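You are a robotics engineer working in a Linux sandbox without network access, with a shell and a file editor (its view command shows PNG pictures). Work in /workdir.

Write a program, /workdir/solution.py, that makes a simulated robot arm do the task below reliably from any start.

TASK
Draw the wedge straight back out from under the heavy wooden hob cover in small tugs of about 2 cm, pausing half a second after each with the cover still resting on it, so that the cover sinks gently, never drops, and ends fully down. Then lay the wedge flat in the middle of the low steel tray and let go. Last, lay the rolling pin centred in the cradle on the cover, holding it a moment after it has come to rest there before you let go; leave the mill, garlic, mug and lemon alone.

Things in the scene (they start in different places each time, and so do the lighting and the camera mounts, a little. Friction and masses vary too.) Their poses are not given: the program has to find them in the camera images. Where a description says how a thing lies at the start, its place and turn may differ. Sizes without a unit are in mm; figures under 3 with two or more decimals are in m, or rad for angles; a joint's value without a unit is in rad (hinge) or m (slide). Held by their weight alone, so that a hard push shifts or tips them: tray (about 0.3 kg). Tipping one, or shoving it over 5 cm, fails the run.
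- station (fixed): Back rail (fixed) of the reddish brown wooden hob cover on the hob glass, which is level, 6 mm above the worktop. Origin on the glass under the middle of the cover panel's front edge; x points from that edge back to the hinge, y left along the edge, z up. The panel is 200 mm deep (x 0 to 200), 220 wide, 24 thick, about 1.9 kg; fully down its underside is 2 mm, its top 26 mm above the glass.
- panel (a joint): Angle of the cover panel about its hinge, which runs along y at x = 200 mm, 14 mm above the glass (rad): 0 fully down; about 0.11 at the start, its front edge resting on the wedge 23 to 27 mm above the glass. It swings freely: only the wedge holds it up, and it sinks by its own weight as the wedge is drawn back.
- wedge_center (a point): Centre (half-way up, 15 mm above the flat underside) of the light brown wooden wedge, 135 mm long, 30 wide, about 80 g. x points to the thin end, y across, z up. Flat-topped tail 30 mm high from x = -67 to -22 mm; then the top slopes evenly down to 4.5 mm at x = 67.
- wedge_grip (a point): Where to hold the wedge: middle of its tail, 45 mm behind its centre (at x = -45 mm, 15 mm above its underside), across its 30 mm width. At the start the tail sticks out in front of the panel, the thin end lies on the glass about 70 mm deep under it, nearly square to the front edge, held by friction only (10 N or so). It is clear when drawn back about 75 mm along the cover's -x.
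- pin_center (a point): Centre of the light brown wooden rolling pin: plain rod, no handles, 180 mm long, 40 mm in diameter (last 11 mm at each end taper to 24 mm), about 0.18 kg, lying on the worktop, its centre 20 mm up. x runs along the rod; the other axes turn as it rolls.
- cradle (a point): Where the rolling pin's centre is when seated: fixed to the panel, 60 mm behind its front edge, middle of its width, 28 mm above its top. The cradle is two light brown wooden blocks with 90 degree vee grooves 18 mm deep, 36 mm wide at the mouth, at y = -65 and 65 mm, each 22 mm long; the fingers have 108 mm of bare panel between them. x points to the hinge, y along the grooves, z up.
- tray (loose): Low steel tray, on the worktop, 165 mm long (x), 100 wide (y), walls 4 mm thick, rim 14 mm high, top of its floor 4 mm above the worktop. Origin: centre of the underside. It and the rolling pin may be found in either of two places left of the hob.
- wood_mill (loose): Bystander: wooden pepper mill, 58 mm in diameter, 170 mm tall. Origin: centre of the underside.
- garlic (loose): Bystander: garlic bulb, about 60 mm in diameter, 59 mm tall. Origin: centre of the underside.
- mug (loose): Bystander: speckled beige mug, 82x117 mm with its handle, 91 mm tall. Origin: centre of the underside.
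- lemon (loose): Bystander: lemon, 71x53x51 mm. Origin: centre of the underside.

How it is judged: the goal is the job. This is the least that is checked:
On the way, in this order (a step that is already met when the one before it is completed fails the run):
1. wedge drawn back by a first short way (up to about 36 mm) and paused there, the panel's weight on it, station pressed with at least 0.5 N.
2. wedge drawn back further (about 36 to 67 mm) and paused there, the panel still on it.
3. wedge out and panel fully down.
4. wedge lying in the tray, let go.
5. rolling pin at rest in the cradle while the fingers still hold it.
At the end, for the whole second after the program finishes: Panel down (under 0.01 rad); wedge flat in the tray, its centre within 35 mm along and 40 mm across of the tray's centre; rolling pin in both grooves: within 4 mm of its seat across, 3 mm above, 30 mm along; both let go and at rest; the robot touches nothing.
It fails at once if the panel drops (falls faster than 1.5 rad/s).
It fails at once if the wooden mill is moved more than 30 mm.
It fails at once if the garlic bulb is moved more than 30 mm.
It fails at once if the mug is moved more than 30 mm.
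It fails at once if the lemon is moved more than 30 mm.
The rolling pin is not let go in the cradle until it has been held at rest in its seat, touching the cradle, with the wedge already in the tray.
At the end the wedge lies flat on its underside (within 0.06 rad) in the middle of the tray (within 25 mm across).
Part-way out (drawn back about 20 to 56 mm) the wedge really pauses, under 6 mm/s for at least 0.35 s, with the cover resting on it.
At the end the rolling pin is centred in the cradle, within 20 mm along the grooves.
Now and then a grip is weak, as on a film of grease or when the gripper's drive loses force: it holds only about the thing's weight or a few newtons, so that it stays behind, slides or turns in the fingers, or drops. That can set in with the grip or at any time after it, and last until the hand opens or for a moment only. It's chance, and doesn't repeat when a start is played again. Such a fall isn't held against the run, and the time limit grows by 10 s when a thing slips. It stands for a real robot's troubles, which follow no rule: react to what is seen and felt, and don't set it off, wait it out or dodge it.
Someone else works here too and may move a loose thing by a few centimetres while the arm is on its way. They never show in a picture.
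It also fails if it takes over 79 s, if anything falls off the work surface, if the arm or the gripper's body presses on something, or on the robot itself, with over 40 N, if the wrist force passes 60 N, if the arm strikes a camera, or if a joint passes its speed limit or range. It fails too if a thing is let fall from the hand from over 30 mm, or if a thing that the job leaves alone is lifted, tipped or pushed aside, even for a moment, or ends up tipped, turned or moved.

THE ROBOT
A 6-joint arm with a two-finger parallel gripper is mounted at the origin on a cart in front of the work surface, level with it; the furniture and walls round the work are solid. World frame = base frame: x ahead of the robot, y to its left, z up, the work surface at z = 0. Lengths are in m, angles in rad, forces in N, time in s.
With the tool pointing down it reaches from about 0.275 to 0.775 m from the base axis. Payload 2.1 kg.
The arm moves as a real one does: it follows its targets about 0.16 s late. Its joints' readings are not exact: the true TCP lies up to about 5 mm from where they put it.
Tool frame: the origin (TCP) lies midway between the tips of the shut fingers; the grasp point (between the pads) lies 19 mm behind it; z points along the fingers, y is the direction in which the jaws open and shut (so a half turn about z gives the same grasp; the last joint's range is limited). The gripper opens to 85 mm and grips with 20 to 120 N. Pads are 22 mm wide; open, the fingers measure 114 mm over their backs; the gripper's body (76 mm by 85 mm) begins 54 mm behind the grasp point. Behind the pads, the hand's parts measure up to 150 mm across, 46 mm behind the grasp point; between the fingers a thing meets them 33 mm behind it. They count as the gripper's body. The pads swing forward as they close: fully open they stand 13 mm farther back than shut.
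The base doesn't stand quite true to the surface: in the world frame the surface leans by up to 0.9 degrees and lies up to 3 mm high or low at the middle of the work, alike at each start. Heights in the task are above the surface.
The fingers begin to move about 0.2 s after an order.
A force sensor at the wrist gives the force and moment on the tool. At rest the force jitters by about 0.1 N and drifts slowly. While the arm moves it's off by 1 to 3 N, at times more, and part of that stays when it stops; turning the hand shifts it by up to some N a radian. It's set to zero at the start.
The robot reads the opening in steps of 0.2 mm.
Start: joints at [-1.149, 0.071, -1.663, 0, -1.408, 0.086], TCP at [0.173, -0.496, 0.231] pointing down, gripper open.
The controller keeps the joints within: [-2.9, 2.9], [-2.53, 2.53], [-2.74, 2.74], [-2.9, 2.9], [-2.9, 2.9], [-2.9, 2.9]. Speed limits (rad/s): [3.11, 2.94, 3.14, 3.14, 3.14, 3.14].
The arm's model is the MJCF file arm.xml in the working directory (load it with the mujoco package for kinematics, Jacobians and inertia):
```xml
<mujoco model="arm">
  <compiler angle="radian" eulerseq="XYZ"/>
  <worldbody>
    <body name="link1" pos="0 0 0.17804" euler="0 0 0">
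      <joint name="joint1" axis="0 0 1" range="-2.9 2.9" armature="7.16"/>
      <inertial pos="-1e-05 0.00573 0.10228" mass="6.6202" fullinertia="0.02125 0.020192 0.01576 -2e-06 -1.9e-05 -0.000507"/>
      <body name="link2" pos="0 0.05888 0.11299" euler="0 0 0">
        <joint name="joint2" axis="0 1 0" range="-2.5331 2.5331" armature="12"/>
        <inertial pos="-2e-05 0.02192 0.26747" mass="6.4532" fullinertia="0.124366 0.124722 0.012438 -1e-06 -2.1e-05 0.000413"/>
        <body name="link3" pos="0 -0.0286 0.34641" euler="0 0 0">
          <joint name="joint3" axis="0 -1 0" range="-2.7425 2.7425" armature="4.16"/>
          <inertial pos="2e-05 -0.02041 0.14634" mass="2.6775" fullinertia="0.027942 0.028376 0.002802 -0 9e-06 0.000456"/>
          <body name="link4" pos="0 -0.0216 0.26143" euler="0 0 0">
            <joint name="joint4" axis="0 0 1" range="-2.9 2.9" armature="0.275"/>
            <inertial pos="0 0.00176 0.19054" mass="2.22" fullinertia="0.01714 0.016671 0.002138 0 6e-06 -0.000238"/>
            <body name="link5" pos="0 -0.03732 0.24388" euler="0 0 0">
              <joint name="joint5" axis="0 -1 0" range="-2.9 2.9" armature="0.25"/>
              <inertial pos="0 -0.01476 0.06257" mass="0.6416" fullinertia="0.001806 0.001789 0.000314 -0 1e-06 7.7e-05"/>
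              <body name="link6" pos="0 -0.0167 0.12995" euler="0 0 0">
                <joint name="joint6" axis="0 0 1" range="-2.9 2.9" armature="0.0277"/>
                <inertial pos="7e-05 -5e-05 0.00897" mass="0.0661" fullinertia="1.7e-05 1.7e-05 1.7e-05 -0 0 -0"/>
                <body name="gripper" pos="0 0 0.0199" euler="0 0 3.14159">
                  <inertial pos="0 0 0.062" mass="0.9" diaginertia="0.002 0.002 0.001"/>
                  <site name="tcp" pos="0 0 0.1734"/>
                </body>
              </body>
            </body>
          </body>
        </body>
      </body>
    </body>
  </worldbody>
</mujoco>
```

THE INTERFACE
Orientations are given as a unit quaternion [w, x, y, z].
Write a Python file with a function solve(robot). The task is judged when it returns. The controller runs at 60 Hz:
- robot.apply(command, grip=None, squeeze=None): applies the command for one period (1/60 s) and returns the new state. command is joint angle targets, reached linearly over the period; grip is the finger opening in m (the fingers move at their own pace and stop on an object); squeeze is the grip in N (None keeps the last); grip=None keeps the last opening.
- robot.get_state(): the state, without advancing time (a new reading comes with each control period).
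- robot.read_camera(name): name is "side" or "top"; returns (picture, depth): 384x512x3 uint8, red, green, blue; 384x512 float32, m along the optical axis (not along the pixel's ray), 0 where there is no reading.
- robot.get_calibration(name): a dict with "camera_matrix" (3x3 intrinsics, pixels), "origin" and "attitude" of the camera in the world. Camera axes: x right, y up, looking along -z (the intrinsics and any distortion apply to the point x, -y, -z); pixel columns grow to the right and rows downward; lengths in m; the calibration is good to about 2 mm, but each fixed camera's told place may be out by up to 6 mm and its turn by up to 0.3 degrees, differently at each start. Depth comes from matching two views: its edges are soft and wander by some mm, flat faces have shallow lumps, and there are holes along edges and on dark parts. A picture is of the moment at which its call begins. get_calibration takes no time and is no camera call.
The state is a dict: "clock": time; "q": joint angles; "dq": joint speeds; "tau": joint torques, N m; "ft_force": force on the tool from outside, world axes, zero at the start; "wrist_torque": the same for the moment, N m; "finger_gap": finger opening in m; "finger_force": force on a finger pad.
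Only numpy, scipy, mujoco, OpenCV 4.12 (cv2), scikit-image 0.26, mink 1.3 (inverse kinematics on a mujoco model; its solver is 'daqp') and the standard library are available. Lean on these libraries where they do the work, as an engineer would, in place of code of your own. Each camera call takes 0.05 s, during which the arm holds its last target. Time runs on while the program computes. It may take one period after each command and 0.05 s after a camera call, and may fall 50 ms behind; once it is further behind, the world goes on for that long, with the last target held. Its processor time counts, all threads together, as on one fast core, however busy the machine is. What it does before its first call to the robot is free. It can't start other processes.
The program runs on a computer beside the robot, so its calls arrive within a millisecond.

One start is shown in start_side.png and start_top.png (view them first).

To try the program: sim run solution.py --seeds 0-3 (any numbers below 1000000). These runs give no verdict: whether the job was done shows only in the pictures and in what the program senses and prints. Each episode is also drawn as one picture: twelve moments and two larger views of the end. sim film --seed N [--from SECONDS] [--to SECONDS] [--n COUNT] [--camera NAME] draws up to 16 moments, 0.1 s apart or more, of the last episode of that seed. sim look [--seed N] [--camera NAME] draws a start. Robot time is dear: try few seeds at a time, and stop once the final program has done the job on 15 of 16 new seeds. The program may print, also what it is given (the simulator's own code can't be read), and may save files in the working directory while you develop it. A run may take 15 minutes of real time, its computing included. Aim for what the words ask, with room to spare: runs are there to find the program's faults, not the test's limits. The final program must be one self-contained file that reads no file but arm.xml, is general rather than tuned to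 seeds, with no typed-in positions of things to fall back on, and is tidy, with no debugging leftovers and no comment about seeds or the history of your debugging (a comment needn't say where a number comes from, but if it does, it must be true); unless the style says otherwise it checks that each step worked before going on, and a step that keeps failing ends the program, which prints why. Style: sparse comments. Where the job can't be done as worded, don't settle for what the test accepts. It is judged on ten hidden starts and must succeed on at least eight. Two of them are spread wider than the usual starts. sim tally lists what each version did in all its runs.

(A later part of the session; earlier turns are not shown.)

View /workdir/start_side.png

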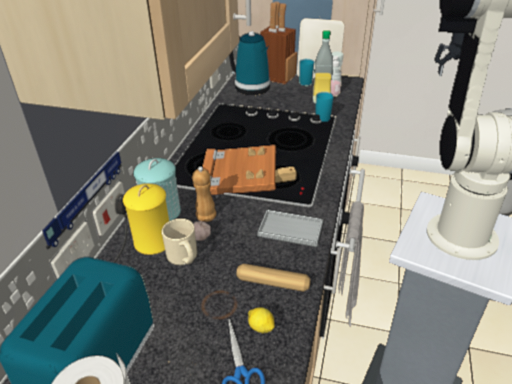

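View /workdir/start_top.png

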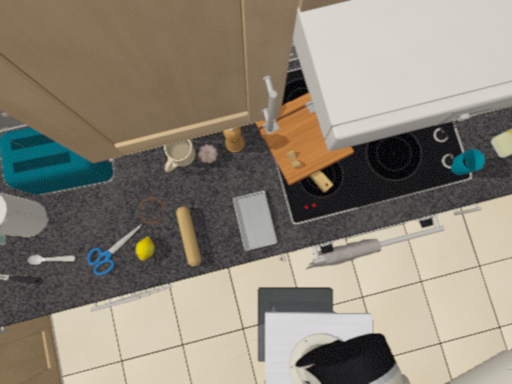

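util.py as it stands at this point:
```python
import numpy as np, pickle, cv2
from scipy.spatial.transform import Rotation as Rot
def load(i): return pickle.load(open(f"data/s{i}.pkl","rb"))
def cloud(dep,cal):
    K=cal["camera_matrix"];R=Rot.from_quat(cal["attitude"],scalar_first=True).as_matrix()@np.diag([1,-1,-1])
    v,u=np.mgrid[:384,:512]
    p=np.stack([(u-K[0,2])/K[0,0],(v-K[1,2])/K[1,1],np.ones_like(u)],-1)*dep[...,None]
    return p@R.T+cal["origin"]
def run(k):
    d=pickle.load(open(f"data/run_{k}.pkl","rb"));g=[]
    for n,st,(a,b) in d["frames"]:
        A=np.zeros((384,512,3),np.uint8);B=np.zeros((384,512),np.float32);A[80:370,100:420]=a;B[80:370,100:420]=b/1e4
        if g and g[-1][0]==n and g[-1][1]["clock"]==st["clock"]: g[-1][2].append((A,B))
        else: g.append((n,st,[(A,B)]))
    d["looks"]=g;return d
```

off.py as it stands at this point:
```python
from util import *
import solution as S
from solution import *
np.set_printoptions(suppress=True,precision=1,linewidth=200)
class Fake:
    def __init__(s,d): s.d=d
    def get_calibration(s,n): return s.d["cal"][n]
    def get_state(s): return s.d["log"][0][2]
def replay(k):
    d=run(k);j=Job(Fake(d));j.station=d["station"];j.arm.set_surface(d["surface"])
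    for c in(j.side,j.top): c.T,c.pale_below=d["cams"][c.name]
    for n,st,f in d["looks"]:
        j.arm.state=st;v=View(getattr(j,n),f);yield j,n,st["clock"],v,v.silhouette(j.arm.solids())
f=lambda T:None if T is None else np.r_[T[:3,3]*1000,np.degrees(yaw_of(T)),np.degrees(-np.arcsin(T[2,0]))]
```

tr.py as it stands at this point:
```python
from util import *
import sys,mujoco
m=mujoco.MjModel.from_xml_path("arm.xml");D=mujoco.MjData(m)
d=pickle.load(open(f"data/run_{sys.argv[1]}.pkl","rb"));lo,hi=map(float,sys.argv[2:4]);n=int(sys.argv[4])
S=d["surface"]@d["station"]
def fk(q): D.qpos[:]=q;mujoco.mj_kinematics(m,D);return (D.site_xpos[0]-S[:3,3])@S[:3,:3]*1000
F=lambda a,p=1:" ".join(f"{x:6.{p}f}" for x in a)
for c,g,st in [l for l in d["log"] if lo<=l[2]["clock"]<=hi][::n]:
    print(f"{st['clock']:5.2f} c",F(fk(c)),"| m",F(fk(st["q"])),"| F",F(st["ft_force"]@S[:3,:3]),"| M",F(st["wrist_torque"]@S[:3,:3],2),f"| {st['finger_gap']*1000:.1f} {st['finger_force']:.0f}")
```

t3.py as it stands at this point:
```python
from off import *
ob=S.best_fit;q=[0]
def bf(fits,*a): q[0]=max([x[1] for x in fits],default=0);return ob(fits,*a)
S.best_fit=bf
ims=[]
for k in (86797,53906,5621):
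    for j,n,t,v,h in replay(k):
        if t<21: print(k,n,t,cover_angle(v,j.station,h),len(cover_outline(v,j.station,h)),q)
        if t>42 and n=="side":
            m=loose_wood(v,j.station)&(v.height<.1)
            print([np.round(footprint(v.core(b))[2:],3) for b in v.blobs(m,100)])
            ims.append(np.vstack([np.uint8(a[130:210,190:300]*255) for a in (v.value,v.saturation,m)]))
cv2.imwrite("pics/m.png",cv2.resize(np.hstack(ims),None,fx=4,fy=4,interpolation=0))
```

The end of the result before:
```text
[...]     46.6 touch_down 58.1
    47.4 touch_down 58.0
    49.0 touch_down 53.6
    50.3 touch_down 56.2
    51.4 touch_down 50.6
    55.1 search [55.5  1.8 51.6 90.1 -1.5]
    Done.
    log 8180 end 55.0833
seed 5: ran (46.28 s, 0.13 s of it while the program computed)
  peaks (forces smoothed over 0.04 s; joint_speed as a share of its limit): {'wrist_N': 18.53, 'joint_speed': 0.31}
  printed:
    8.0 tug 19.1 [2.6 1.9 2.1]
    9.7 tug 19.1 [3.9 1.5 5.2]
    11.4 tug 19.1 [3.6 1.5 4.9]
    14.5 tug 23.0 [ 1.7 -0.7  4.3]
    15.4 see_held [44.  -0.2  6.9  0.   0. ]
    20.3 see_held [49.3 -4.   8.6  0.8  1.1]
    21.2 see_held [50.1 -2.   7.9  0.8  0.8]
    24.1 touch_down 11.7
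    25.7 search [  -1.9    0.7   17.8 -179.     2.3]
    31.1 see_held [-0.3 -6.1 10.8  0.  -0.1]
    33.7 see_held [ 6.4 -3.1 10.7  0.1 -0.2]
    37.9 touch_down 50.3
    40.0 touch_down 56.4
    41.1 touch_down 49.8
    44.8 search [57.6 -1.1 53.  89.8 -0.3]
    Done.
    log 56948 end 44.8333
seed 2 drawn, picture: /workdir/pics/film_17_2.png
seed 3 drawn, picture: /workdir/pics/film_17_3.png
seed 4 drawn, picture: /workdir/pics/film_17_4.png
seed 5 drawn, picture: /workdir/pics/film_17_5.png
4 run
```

```bash
cd /workdir; python - <<'E'
from util import *
for k,a,b in((53906,0,11),(8180,26,40)):
  for c,g,st in run(k)["log"][::45]:
    if a<st["clock"]<b: print(st["clock"],np.round(st["q"],2),np.round(st["ft_force"],1),st["finger_gap"])
E
cat > t3.py <<'E'
from off import *
ims=[]
for k in (86797,53906,5621,8180,56948):
    for j,n,t,v,h in replay(k):
        if n=="side": last=v,h
    v,h=last;es=[];of=View.fit
    def fit(s,sh,g,fr,e,*a): es.append(e) if sh is PIN else 0;return of(s,sh,g,fr,e,*a)
    View.fit=fit;T=find_lying(v,j.station,PIN,np.eye(4),h);View.fit=of
    print(f(np.linalg.inv(j.station)@T))
    im=cv2.cvtColor(cv2.resize(np.uint8(np.clip(v.value*255,0,255)),None,fx=8,fy=8,interpolation=cv2.INTER_CUBIC),8)
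    for P,c in((T,(0,255,0)),(j.station@pose(SEAT,np.pi/2),(255,0,0))): cv2.polylines(im,[cv2.convexHull(np.int32(j.side.project(to_outer(P,PIN.corners))*8+4))],True,c)
    for p in np.vstack(es): cv2.circle(im,tuple(np.int32(p*8+4)),2,(0,0,255),-1)
    u,w=np.int32(j.side.project(T[None,:3,3])[0]*8);ims.append(im[w-240:w+240,u-160:u+160])
cv2.imwrite("pics/m.png",np.hstack(ims))
E
python t3.py
```

View /workdir/pics/m.png

View /workdir/pics/film_17_4.png

```text
0.8417 [-1.15  0.07 -1.66  0.   -1.41  0.09] [0.  0.1 0. ] 0.08543200000000001
1.5917 [-1.03 -0.01 -1.78 -0.01 -1.38  0.  ] [-0.2  0.6  0.2] 0.064074
2.3417 [-0.38 -0.09 -2.03  0.   -1.21 -0.28] [0.2 0.3 0. ] 0.064074
3.0917 [ 0.    0.18 -1.87  0.01 -1.1  -0.52] [ 0.2  0.6 -0.1] 0.064074
3.9417 [ 0.02  0.2  -1.86  0.01 -1.08 -0.54] [0.4 0.5 0.6] 0.064074
4.6917 [ 0.02  0.29 -1.89  0.01 -0.97 -0.54] [-0.   0.   0.2] 0.064074
5.5417 [ 0.02  0.29 -1.89  0.01 -0.97 -0.54] [-0.1  0.1  0.1] 0.047784
6.2917 [ 0.02  0.29 -1.89  0.01 -0.97 -0.54] [-0.8  0.8  0.3] 0.029865000000000003
7.0417 [ 0.02  0.29 -1.89  0.01 -0.97 -0.54] [-0.1 -0.   0.1] 0.062445
7.7917 [ 0.02  0.2  -1.86  0.01 -1.09 -0.54] [-0.2  0.4  0.2] 0.064074
8.6417 [ 0.02  0.21 -1.86  0.01 -1.08 -0.54] [ 0.5 -0.2  0.4] 0.064074
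9.3917 [ 0.02  0.29 -1.89  0.01 -0.97 -0.54] [-0.   0.2  0.2] 0.064074
10.2417 [ 0.02  0.29 -1.89  0.01 -0.97 -0.54] [-0.1  0.1  0.2] 0.046155
10.9917 [ 0.02  0.29 -1.89  0.01 -0.97 -0.54] [-4.2  0.1 15.9] 0.029141
26.5 [ 0.98  0.39 -1.56  0.02 -1.2   1.02] [-0.  -0.1 -0.2] 0.045974
27.45 [ 0.85  0.25 -1.78  0.02 -1.13  0.71] [ 0.5 -0.2 -0.5] 0.074029
28.3 [ 0.69  0.14 -1.93  0.02 -1.07  0.38] [ 0.3 -0.2 -0.1] 0.074029
29.05 [ 0.69  0.22 -1.96  0.02 -0.98  0.38] [ 0.4 -0.1  0.1] 0.074029
29.9 [ 0.69  0.24 -1.96  0.02 -0.96  0.38] [ 0.3 -0.3 -0. ] 0.06932300000000001
30.65 [ 0.69  0.24 -1.96  0.02 -0.96  0.38] [-2.9 -2.9 17. ] 0.038372
31.4 [ 0.69  0.24 -1.96  0.02 -0.96  0.38] [ 0.4 -0.2 -0.1] 0.058101
32.15 [ 0.69  0.17 -1.94  0.02 -1.04  0.38] [ 0.5  0.5 -0.4] 0.074029
33.0 [ 0.69  0.14 -1.93  0.02 -1.07  0.38] [ 0.2 -0.3 -0.1] 0.074029
33.75 [ 0.69  0.23 -1.96  0.02 -0.96  0.38] [0.5 0.1 0. ] 0.074029
34.6 [ 0.69  0.24 -1.96  0.02 -0.96  0.38] [ 0.5 -0.2  0. ] 0.061902000000000006
35.35 [ 0.69  0.24 -1.96  0.02 -0.96  0.38] [-2.8 -2.8 17.2] 0.038372
36.1 [ 0.69  0.2  -1.95  0.02 -1.    0.38] [ 0.3  0.1 -2.6] 0.038191
36.95 [ 0.69  0.12 -1.92  0.01 -1.1   0.38] [ 0.5 -0.1 -1.5] 0.038191
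37.7 [ 0.62  0.09 -1.95  0.01 -1.11  0.45] [ 0.6  0.6 -2.8] 0.038191
38.45 [ 0.29  0.06 -1.99  0.01 -1.11  0.74] [-0.   0.7 -2.3] 0.038191
39.2 [-0.04  0.17 -1.87  0.   -1.11  1.04] [-0.2 -0.1 -2.5] 0.038191
[62.7 -0.4 53.7 89.2 -1. ]
[56.9 -3.5 53.8 90.4 -2.8]
[57.1 -3.5 53.6 90.2 -1.7]
[55.5  1.9 51.6 90.1 -1.5]
[57.6 -1.1 53.  89.8 -0.3]
```

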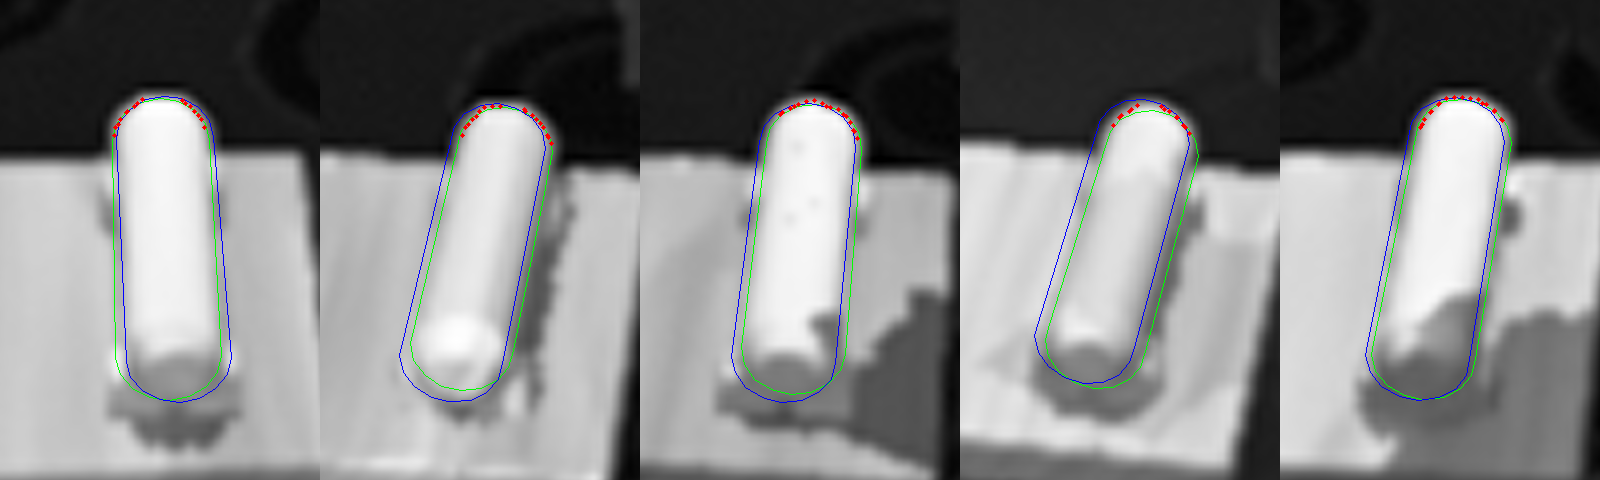

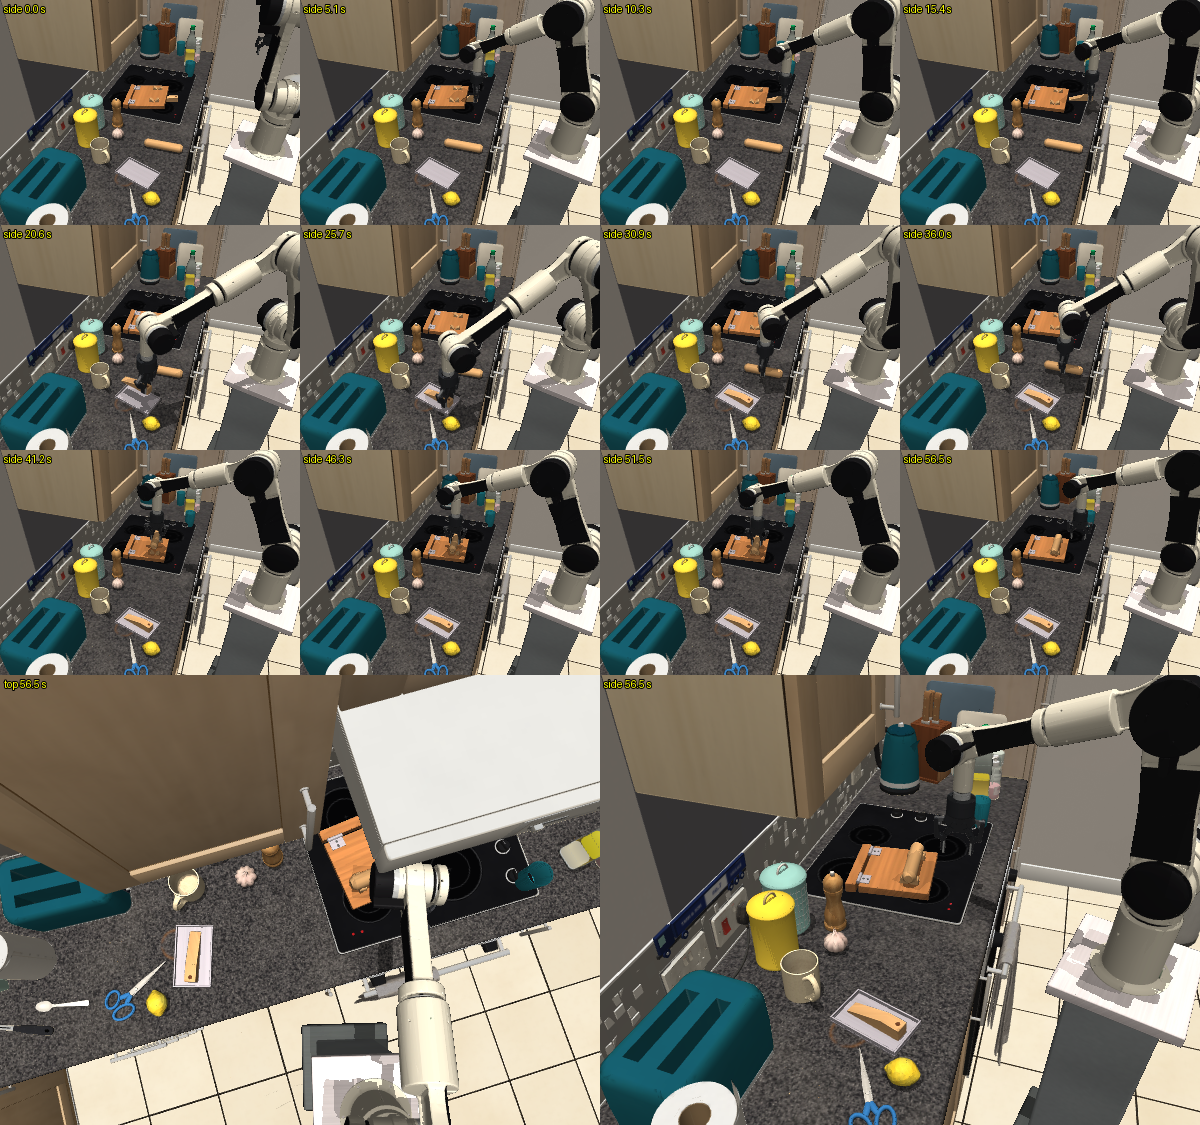

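```bash
cd /workdir; python tr.py 53906 5.8 6.6 5; echo; python tr.py 8180 30.4 31.2 4; echo;  python tr.py 8180 43.9 53 9; echo; python tr.py 8180 21.5 25.6 10
```

```text
 5.81 c  -43.3   20.0    8.0 | m  -43.4   20.3    8.0 | F   -2.1    4.1    3.2 | M   0.68   0.29   0.04 | 34.6 2
 5.89 c  -43.3   20.0    8.0 | m  -43.6   20.6    7.8 | F   -3.2    5.1    5.3 | M   0.86   0.49   0.09 | 30.4 3
 5.97 c  -43.3   20.0    8.0 | m  -43.5   20.5    8.1 | F   -4.5    2.8   15.7 | M   0.53   0.81   0.11 | 29.1 58
 6.06 c  -43.3   20.0    8.0 | m  -43.5   20.5    8.1 | F   -4.5    2.7   15.7 | M   0.53   0.80   0.11 | 29.1 58
 6.14 c  -43.3   20.0    8.0 | m  -43.5   20.5    8.0 | F   -2.7   -0.1    4.0 | M  -0.11   0.44  -0.00 | 29.0 62
 6.22 c  -43.3   20.0    8.0 | m  -43.4   20.5    7.8 | F   -0.5    0.9    0.3 | M   0.10   0.07   0.00 | 29.9 4
 6.31 c  -43.3   20.0    8.0 | m  -43.4   20.5    7.8 | F   -0.4    1.0    0.2 | M   0.12   0.05   0.00 | 29.9 3
 6.39 c  -43.3   20.0    8.0 | m  -43.4   20.5    7.8 | F   -0.3    0.9    0.2 | M   0.11   0.06  -0.00 | 29.9 3
 6.47 c  -43.3   20.0    8.0 | m  -43.4   20.5    7.8 | F   -0.4    0.9    0.2 | M   0.11   0.05  -0.00 | 29.9 3
 6.56 c  -43.3   20.0    8.0 | m  -43.4   20.5    7.7 | F   -0.3   -0.0   -0.4 | M  -0.01   0.01  -0.01 | 33.5 0

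30.40 c  -30.5  380.5    2.0 | m  -30.5  380.5    2.0 | F    0.2   -0.3   -0.2 | M  -0.01  -0.02   0.00 | 44.3 0
30.47 c  -30.5  380.5    2.0 | m  -30.5  380.5    2.0 | F    0.4   -0.3   -0.1 | M  -0.01  -0.03   0.01 | 41.1 0
30.53 c  -30.5  380.5    2.0 | m  -30.4  380.5    2.2 | F   -3.9   -0.8   23.8 | M  -0.10   0.72   0.12 | 38.6 51
30.60 c  -30.5  380.5    2.0 | m  -30.4  380.5    2.3 | F   -4.0   -1.5   16.9 | M  -0.27   0.76   0.11 | 38.4 58
30.67 c  -30.5  380.5    2.0 | m  -30.4  380.5    2.3 | F   -4.1   -1.5   16.9 | M  -0.27   0.76   0.11 | 38.4 58
30.73 c  -30.5  380.5    2.0 | m  -30.4  380.6    2.1 | F    0.1   -0.1    3.2 | M   0.01   0.01   0.07 | 38.2 61
30.80 c  -30.5  380.5    2.0 | m  -30.5  380.6    2.0 | F    0.5   -0.1    1.0 | M   0.02  -0.05   0.01 | 39.5 14
30.87 c  -30.5  380.5    2.0 | m  -30.5  380.6    2.0 | F    0.7   -0.1    0.3 | M   0.01  -0.08   0.01 | 39.6 10
30.93 c  -30.5  380.5    2.0 | m  -30.5  380.6    2.0 | F    0.7   -0.1    0.1 | M   0.01  -0.08   0.01 | 39.6 10
31.00 c  -30.5  380.5    2.0 | m  -30.5  380.6    2.0 | F    0.6   -0.1    0.1 | M   0.02  -0.09   0.01 | 39.6 10
31.07 c  -30.5  380.5    2.0 | m  -30.5  380.6    2.0 | F    0.7   -0.1    0.1 | M   0.02  -0.09   0.00 | 39.6 10
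31.13 c  -30.5  380.5    2.0 | m  -30.5  380.6    1.9 | F    0.6    0.0    0.4 | M   0.01  -0.03   0.01 | 42.2 0
31.20 c  -30.5  380.5    2.0 | m  -30.6  380.6    1.9 | F    0.5   -0.3    0.2 | M  -0.01  -0.03   0.01 | 46.2 0

43.90 c   62.1    5.6   47.5 | m   62.1    5.5   48.6 | F    0.1   -0.3   -2.6 | M  -0.01  -0.01   0.00 | 38.2 60
44.05 c   62.1    5.6   46.3 | m   62.1    5.5   47.4 | F    0.3    0.1   -2.4 | M  -0.00  -0.02  -0.00 | 38.2 60
44.20 c   62.1    5.6   45.1 | m   62.1    5.5   46.2 | F    0.0   -0.3   -2.3 | M  -0.01  -0.01   0.00 | 38.2 60
44.35 c   62.1    5.6   43.9 | m   62.1    5.5   45.0 | F    0.0    0.1   -2.4 | M   0.01  -0.02  -0.00 | 38.2 60
44.50 c   62.1    5.6   45.5 | m   62.2    5.5   44.4 | F   -0.7    0.0    3.4 | M   0.06   0.11   0.28 | 38.2 61
44.65 c   62.1    5.6   57.8 | m   61.3    5.9   45.4 | F    0.2   -0.3   -3.3 | M   0.00  -0.01   0.00 | 38.2 60
44.80 c   62.1    5.6   63.1 | m   61.6    5.8   56.6 | F    0.0    0.1   -2.3 | M  -0.01  -0.03  -0.00 | 38.2 60
44.95 c   67.1    5.6   63.1 | m   63.0    5.3   63.3 | F   -0.5    0.4   -3.0 | M   0.01   0.02  -0.00 | 38.2 60
45.10 c   72.1    5.6   63.1 | m   67.8    4.9   64.0 | F    0.2    0.1   -2.5 | M  -0.01  -0.03  -0.01 | 38.2 60
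45.25 c   72.1    5.6   62.0 | m   71.4    5.5   62.2 | F   -0.2   -0.1   -2.6 | M  -0.01  -0.02   0.01 | 38.2 60
45.40 c   72.1    5.6   60.8 | m   71.6    5.7   61.7 | F   -0.1   -0.3   -2.3 | M  -0.00  -0.02   0.00 | 38.2 60
45.55 c   72.1    5.6   59.6 | m   72.1    5.5   61.1 | F   -0.1   -0.3   -2.3 | M  -0.00  -0.01   0.00 | 38.2 60
45.70 c   72.1    5.6   58.4 | m   72.4    5.4   60.1 | F   -0.1   -0.2   -2.4 | M  -0.00  -0.02   0.00 | 38.2 60
45.85 c   72.1    5.6   57.2 | m   72.4    5.4   58.7 | F   -0.2   -0.3   -2.1 | M  -0.00  -0.01   0.00 | 38.2 60
46.00 c   72.1    5.6   56.0 | m   72.2    5.5   57.3 | F   -0.0   -0.1   -2.3 | M  -0.00  -0.02  -0.00 | 38.2 60
46.15 c   72.1    5.6   54.8 | m   72.2    5.5   56.0 | F   -0.1   -0.3   -2.4 | M  -0.01  -0.01   0.00 | 38.2 60
46.30 c   72.1    5.6   53.6 | m   72.1    5.5   54.8 | F    0.0   -0.1   -2.3 | M  -0.01  -0.01  -0.01 | 38.2 60
46.45 c   72.1    5.6   52.4 | m   72.1    5.5   53.6 | F    0.1   -0.1   -2.5 | M  -0.01  -0.02   0.00 | 38.2 60
46.60 c   72.1    5.6   51.2 | m   72.1    5.5   52.4 | F   -0.1   -0.1   -1.9 | M   0.01  -0.00   0.01 | 38.2 60
46.75 c   70.7    5.6   51.4 | m   72.1    5.5   52.0 | F   -1.1    0.1    4.2 | M   0.10   0.19   0.01 | 38.2 61
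46.90 c   71.2    5.6   51.7 | m   70.6    5.8   51.2 | F   -2.1   -0.5    6.5 | M  -0.05   0.33  -0.01 | 38.2 61
47.05 c   72.1    5.6   52.2 | m   70.4    5.8   51.2 | F   -3.2    0.2    1.1 | M   0.12   0.60   0.04 | 38.2 61
47.20 c   72.1    5.6   52.2 | m   71.6    5.5   51.8 | F   -3.4   -0.1    1.9 | M   0.08   0.62   0.02 | 38.2 61
47.35 c   72.1    5.6   52.9 | m   71.9    5.5   52.0 | F   -2.0   -0.4    0.0 | M   0.01   0.34   0.02 | 38.2 61
47.50 c   72.1    5.6   54.0 | m   72.1    5.5   52.3 | F   -0.4   -0.3   -2.0 | M  -0.00   0.05   0.03 | 38.2 60
47.65 c   71.2    5.6   54.1 | m   72.0    5.7   52.8 | F   -0.1   -0.3   -2.5 | M  -0.01  -0.02  -0.00 | 38.2 60
47.80 c   64.3    5.6   54.1 | m   70.9    6.0   54.0 | F    0.9   -0.0   -2.5 | M  -0.00  -0.05   0.00 | 38.2 60
47.95 c   58.6    5.6   54.1 | m   64.1    6.1   54.0 | F    0.1    0.1   -2.4 | M  -0.01  -0.01  -0.00 | 38.2 60
48.10 c   58.3    5.6   53.5 | m   59.5    5.6   54.9 | F   -0.0    0.1   -2.2 | M  -0.01   0.00   0.00 | 38.2 60
48.25 c   58.3    5.6   52.3 | m   58.8    5.5   54.2 | F    0.1   -0.2   -2.5 | M  -0.00  -0.01  -0.00 | 38.2 60
48.40 c   58.3    5.6   51.1 | m   58.6    5.6   52.8 | F    0.2   -0.2   -2.5 | M  -0.01  -0.02  -0.00 | 38.2 60
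48.55 c   58.3    5.6   49.9 | m   58.4    5.6   51.1 | F    0.3   -0.2   -2.4 | M  -0.01  -0.01   0.00 | 38.2 60
48.70 c   58.3    5.6   48.7 | m   58.4    5.6   49.9 | F    0.1   -0.2   -2.4 | M   0.00  -0.02   0.00 | 38.2 60
48.85 c   58.3    5.6   47.5 | m   58.4    5.6   48.6 | F    0.4   -0.2   -2.2 | M  -0.00  -0.03  -0.00 | 38.2 60
49.00 c   58.3    5.6   46.3 | m   58.5    5.5   47.6 | F    1.7    0.0   -0.2 | M  -0.05  -0.25   0.04 | 38.2 61
49.15 c   58.3    5.6   52.2 | m   58.8    5.4   47.3 | F    3.3   -0.2   -0.1 | M  -0.12  -0.59   0.06 | 38.2 61
49.30 c   58.9    5.6   54.1 | m   57.2    6.1   50.4 | F   -0.0   -0.0   -2.5 | M   0.00   0.00   0.00 | 38.2 60
49.45 c   66.0    5.6   54.1 | m   59.5    5.2   54.2 | F   -0.4   -0.3   -2.0 | M  -0.01   0.02   0.00 | 38.2 60
49.60 c   68.3    5.6   53.9 | m   65.9    5.0   54.7 | F    0.6   -0.3   -2.5 | M  -0.02  -0.06  -0.00 | 38.2 60
49.75 c   68.3    5.6   52.7 | m   67.7    5.6   53.0 | F    0.1   -0.1   -2.5 | M  -0.01  -0.02   0.01 | 38.2 60
49.90 c   68.3    5.6   51.5 | m   67.8    5.6   52.6 | F   -0.1   -0.0   -2.3 | M   0.00  -0.01  -0.00 | 38.2 60
50.05 c   68.3    5.6   50.3 | m   68.3    5.5   51.8 | F   -0.0   -0.3   -2.4 | M  -0.01  -0.02  -0.00 | 38.2 60
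50.20 c   68.3    5.6   49.1 | m   68.7    5.4   50.7 | F   -0.1   -0.2   -2.1 | M   0.01  -0.00   0.01 | 38.2 60
50.35 c   67.2    5.6   49.5 | m   68.6    5.4   50.0 | F   -2.6    0.3    4.7 | M   0.14   0.42   0.01 | 38.2 61
50.50 c   62.0    5.6   47.9 | m   66.4    5.8   48.6 | F    0.0   -0.4   -1.5 | M   0.05   0.03   0.03 | 38.2 60
50.65 c   62.0    5.6   47.2 | m   62.3    6.0   47.2 | F    0.1   -0.1   -2.8 | M  -0.00  -0.01   0.00 | 38.2 60
50.80 c   62.0    5.6   46.4 | m   62.2    5.6   47.2 | F    0.2   -0.1   -2.6 | M  -0.01  -0.02  -0.00 | 38.2 60
50.95 c   62.0    5.6   45.7 | m   62.2    5.5   46.9 | F    0.4   -0.1   -2.7 | M  -0.01  -0.03  -0.00 | 38.2 60
51.10 c   62.0    5.6   44.9 | m   62.2    5.5   46.1 | F    0.3   -0.3   -2.5 | M  -0.02  -0.03  -0.00 | 38.2 60
51.25 c   62.0    5.6   44.2 | m   62.0    5.5   45.0 | F    0.5   -0.0   -2.6 | M  -0.01  -0.02  -0.00 | 38.2 60
51.40 c   62.0    5.6   44.5 | m   62.1    5.5   44.5 | F   -0.1   -0.0    1.6 | M   0.04   0.03   0.19 | 38.2 61
51.55 c   62.0    5.6   44.5 | m   62.1    5.5   44.5 | F   -0.1   -0.1    1.6 | M   0.02   0.04   0.19 | 38.2 61
51.70 c   62.0    5.6   44.5 | m   62.1    5.5   44.5 | F   -0.1   -0.0    1.5 | M   0.03   0.04   0.19 | 38.2 61
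51.85 c   62.0    5.6   44.5 | m   62.1    5.5   44.5 | F   -0.0   -0.0    1.7 | M   0.02   0.04   0.21 | 38.2 61
52.00 c   62.0    5.6   44.5 | m   62.1    5.5   44.5 | F   -0.1   -0.0    1.6 | M   0.03   0.04   0.22 | 38.2 61
52.15 c   62.0    5.6   44.5 | m   62.1    5.5   44.5 | F    0.4   -0.2    1.3 | M  -0.02  -0.06   0.23 | 38.2 61
52.30 c   62.0    5.6   44.5 | m   62.1    5.5   44.5 | F    0.9   -0.5    1.2 | M  -0.04  -0.14   0.23 | 38.2 61
52.45 c   62.0    5.6   44.5 | m   62.1    5.5   44.5 | F    1.1   -0.4    1.0 | M  -0.04  -0.20   0.22 | 38.2 61
52.60 c   62.0    5.6   44.5 | m   61.9    5.7   44.4 | F    0.2   -0.1   -2.4 | M  -0.01  -0.03   0.01 | 39.8 4
52.75 c   62.0    5.6   44.5 | m   61.8    5.6   44.4 | F    0.2   -0.3    0.1 | M  -0.01  -0.02   0.00 | 48.7 0
52.90 c   62.0    5.6   44.5 | m   61.8    5.6   44.4 | F    0.4   -0.2    0.1 | M  -0.01  -0.02  -0.01 | 57.7 0

21.60 c    9.4  572.8   31.1 | m    9.5  572.8   31.2 | F    0.2   -0.2   -0.4 | M   0.01  -0.00   0.01 | 29.0 59
21.77 c    8.9  574.3   33.2 | m    9.4  573.0   31.2 | F    0.4   -0.2   -0.6 | M  -0.01  -0.02   0.00 | 29.0 59
21.93 c    8.9  574.3   33.2 | m    8.6  573.9   32.4 | F    0.1   -0.2   -0.3 | M   0.00  -0.01  -0.00 | 29.0 59
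22.10 c    8.9  574.3   33.2 | m    8.8  574.2   33.0 | F    0.4   -0.2   -0.6 | M   0.00  -0.00   0.01 | 29.0 59
22.27 c    8.9  574.3   25.7 | m    8.9  574.3   32.9 | F    0.4   -0.4   -0.5 | M  -0.01   0.01   0.01 | 29.0 59
22.43 c    8.9  574.3   18.2 | m    9.7  574.8   25.4 | F    0.8    0.3   -0.9 | M   0.00  -0.01   0.00 | 29.0 59
22.60 c    8.9  574.3   17.3 | m    8.6  574.0   18.1 | F    0.3   -0.3   -0.8 | M  -0.01   0.01   0.01 | 29.0 59
22.77 c    8.9  574.3   16.3 | m    9.1  574.4   17.6 | F    0.2   -0.1   -0.4 | M  -0.00  -0.00   0.01 | 29.0 59
22.93 c    8.9  574.3   15.3 | m    9.0  574.4   16.4 | F    0.3   -0.4   -0.7 | M  -0.01  -0.01   0.00 | 29.0 59
23.10 c    8.9  574.3   14.3 | m    8.9  574.3   15.2 | F    0.3   -0.2   -0.5 | M  -0.00   0.00   0.01 | 29.0 59
23.27 c    8.9  574.3   13.3 | m    8.9  574.3   14.2 | F    0.2   -0.3   -0.2 | M  -0.00  -0.00   0.01 | 29.0 59
23.43 c    8.9  574.3   12.3 | m    8.9  574.3   13.2 | F    0.1   -0.2   -0.4 | M  -0.00   0.00   0.01 | 29.0 59
23.60 c    8.9  574.3   11.3 | m    8.9  574.3   12.2 | F    0.2   -0.3   -0.6 | M  -0.01  -0.00   0.00 | 29.0 59
23.77 c    8.9  574.3   10.3 | m    8.9  574.3   11.2 | F    0.2   -0.3   -0.5 | M  -0.00  -0.00   0.01 | 29.0 59
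23.93 c    8.9  574.3    9.3 | m    8.9  574.3   10.2 | F    0.0   -0.3   -0.5 | M  -0.00   0.01   0.00 | 29.0 59
24.10 c    8.9  574.3    8.3 | m    8.9  574.3    9.2 | F    0.3   -0.3   -0.5 | M  -0.00   0.00   0.00 | 29.0 59
24.27 c    8.9  574.3    7.3 | m    8.9  574.3    8.2 | F    0.1   -0.3   -0.6 | M  -0.00  -0.00   0.01 | 29.0 59
24.43 c    8.9  574.3    6.3 | m    8.9  574.3    7.2 | F    0.3   -0.3   -0.6 | M  -0.01   0.00   0.01 | 29.0 59
24.60 c    8.9  574.3    5.3 | m    8.9  574.3    6.2 | F    0.3   -0.1   -0.6 | M  -0.00  -0.01  -0.00 | 29.0 59
24.77 c    8.9  574.3    4.3 | m    8.9  574.3    5.2 | F    0.5   -0.3   -0.5 | M   0.00  -0.01   0.01 | 29.0 59
24.93 c    8.9  574.3    4.9 | m    8.9  574.3    4.8 | F   -1.4   -1.0    9.3 | M  -0.11   0.18  -0.02 | 29.0 60
25.10 c    8.9  574.3    4.9 | m    8.9  574.3    4.8 | F   -1.4   -1.0    9.3 | M  -0.12   0.17  -0.02 | 29.0 60
25.27 c    8.9  574.3    4.9 | m    8.9  574.3    4.8 | F   -1.3   -1.1    9.4 | M  -0.12   0.17  -0.03 | 29.0 60
25.43 c    8.9  574.3    4.9 | m    8.9  574.3    4.7 | F    0.2   -0.3    0.1 | M  -0.01  -0.02   0.01 | 38.6 0
25.60 c    8.9  574.3    5.8 | m    8.9  574.3    4.7 | F    0.2   -0.3    0.2 | M  -0.02  -0.01   0.01 | 46.0 0
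```

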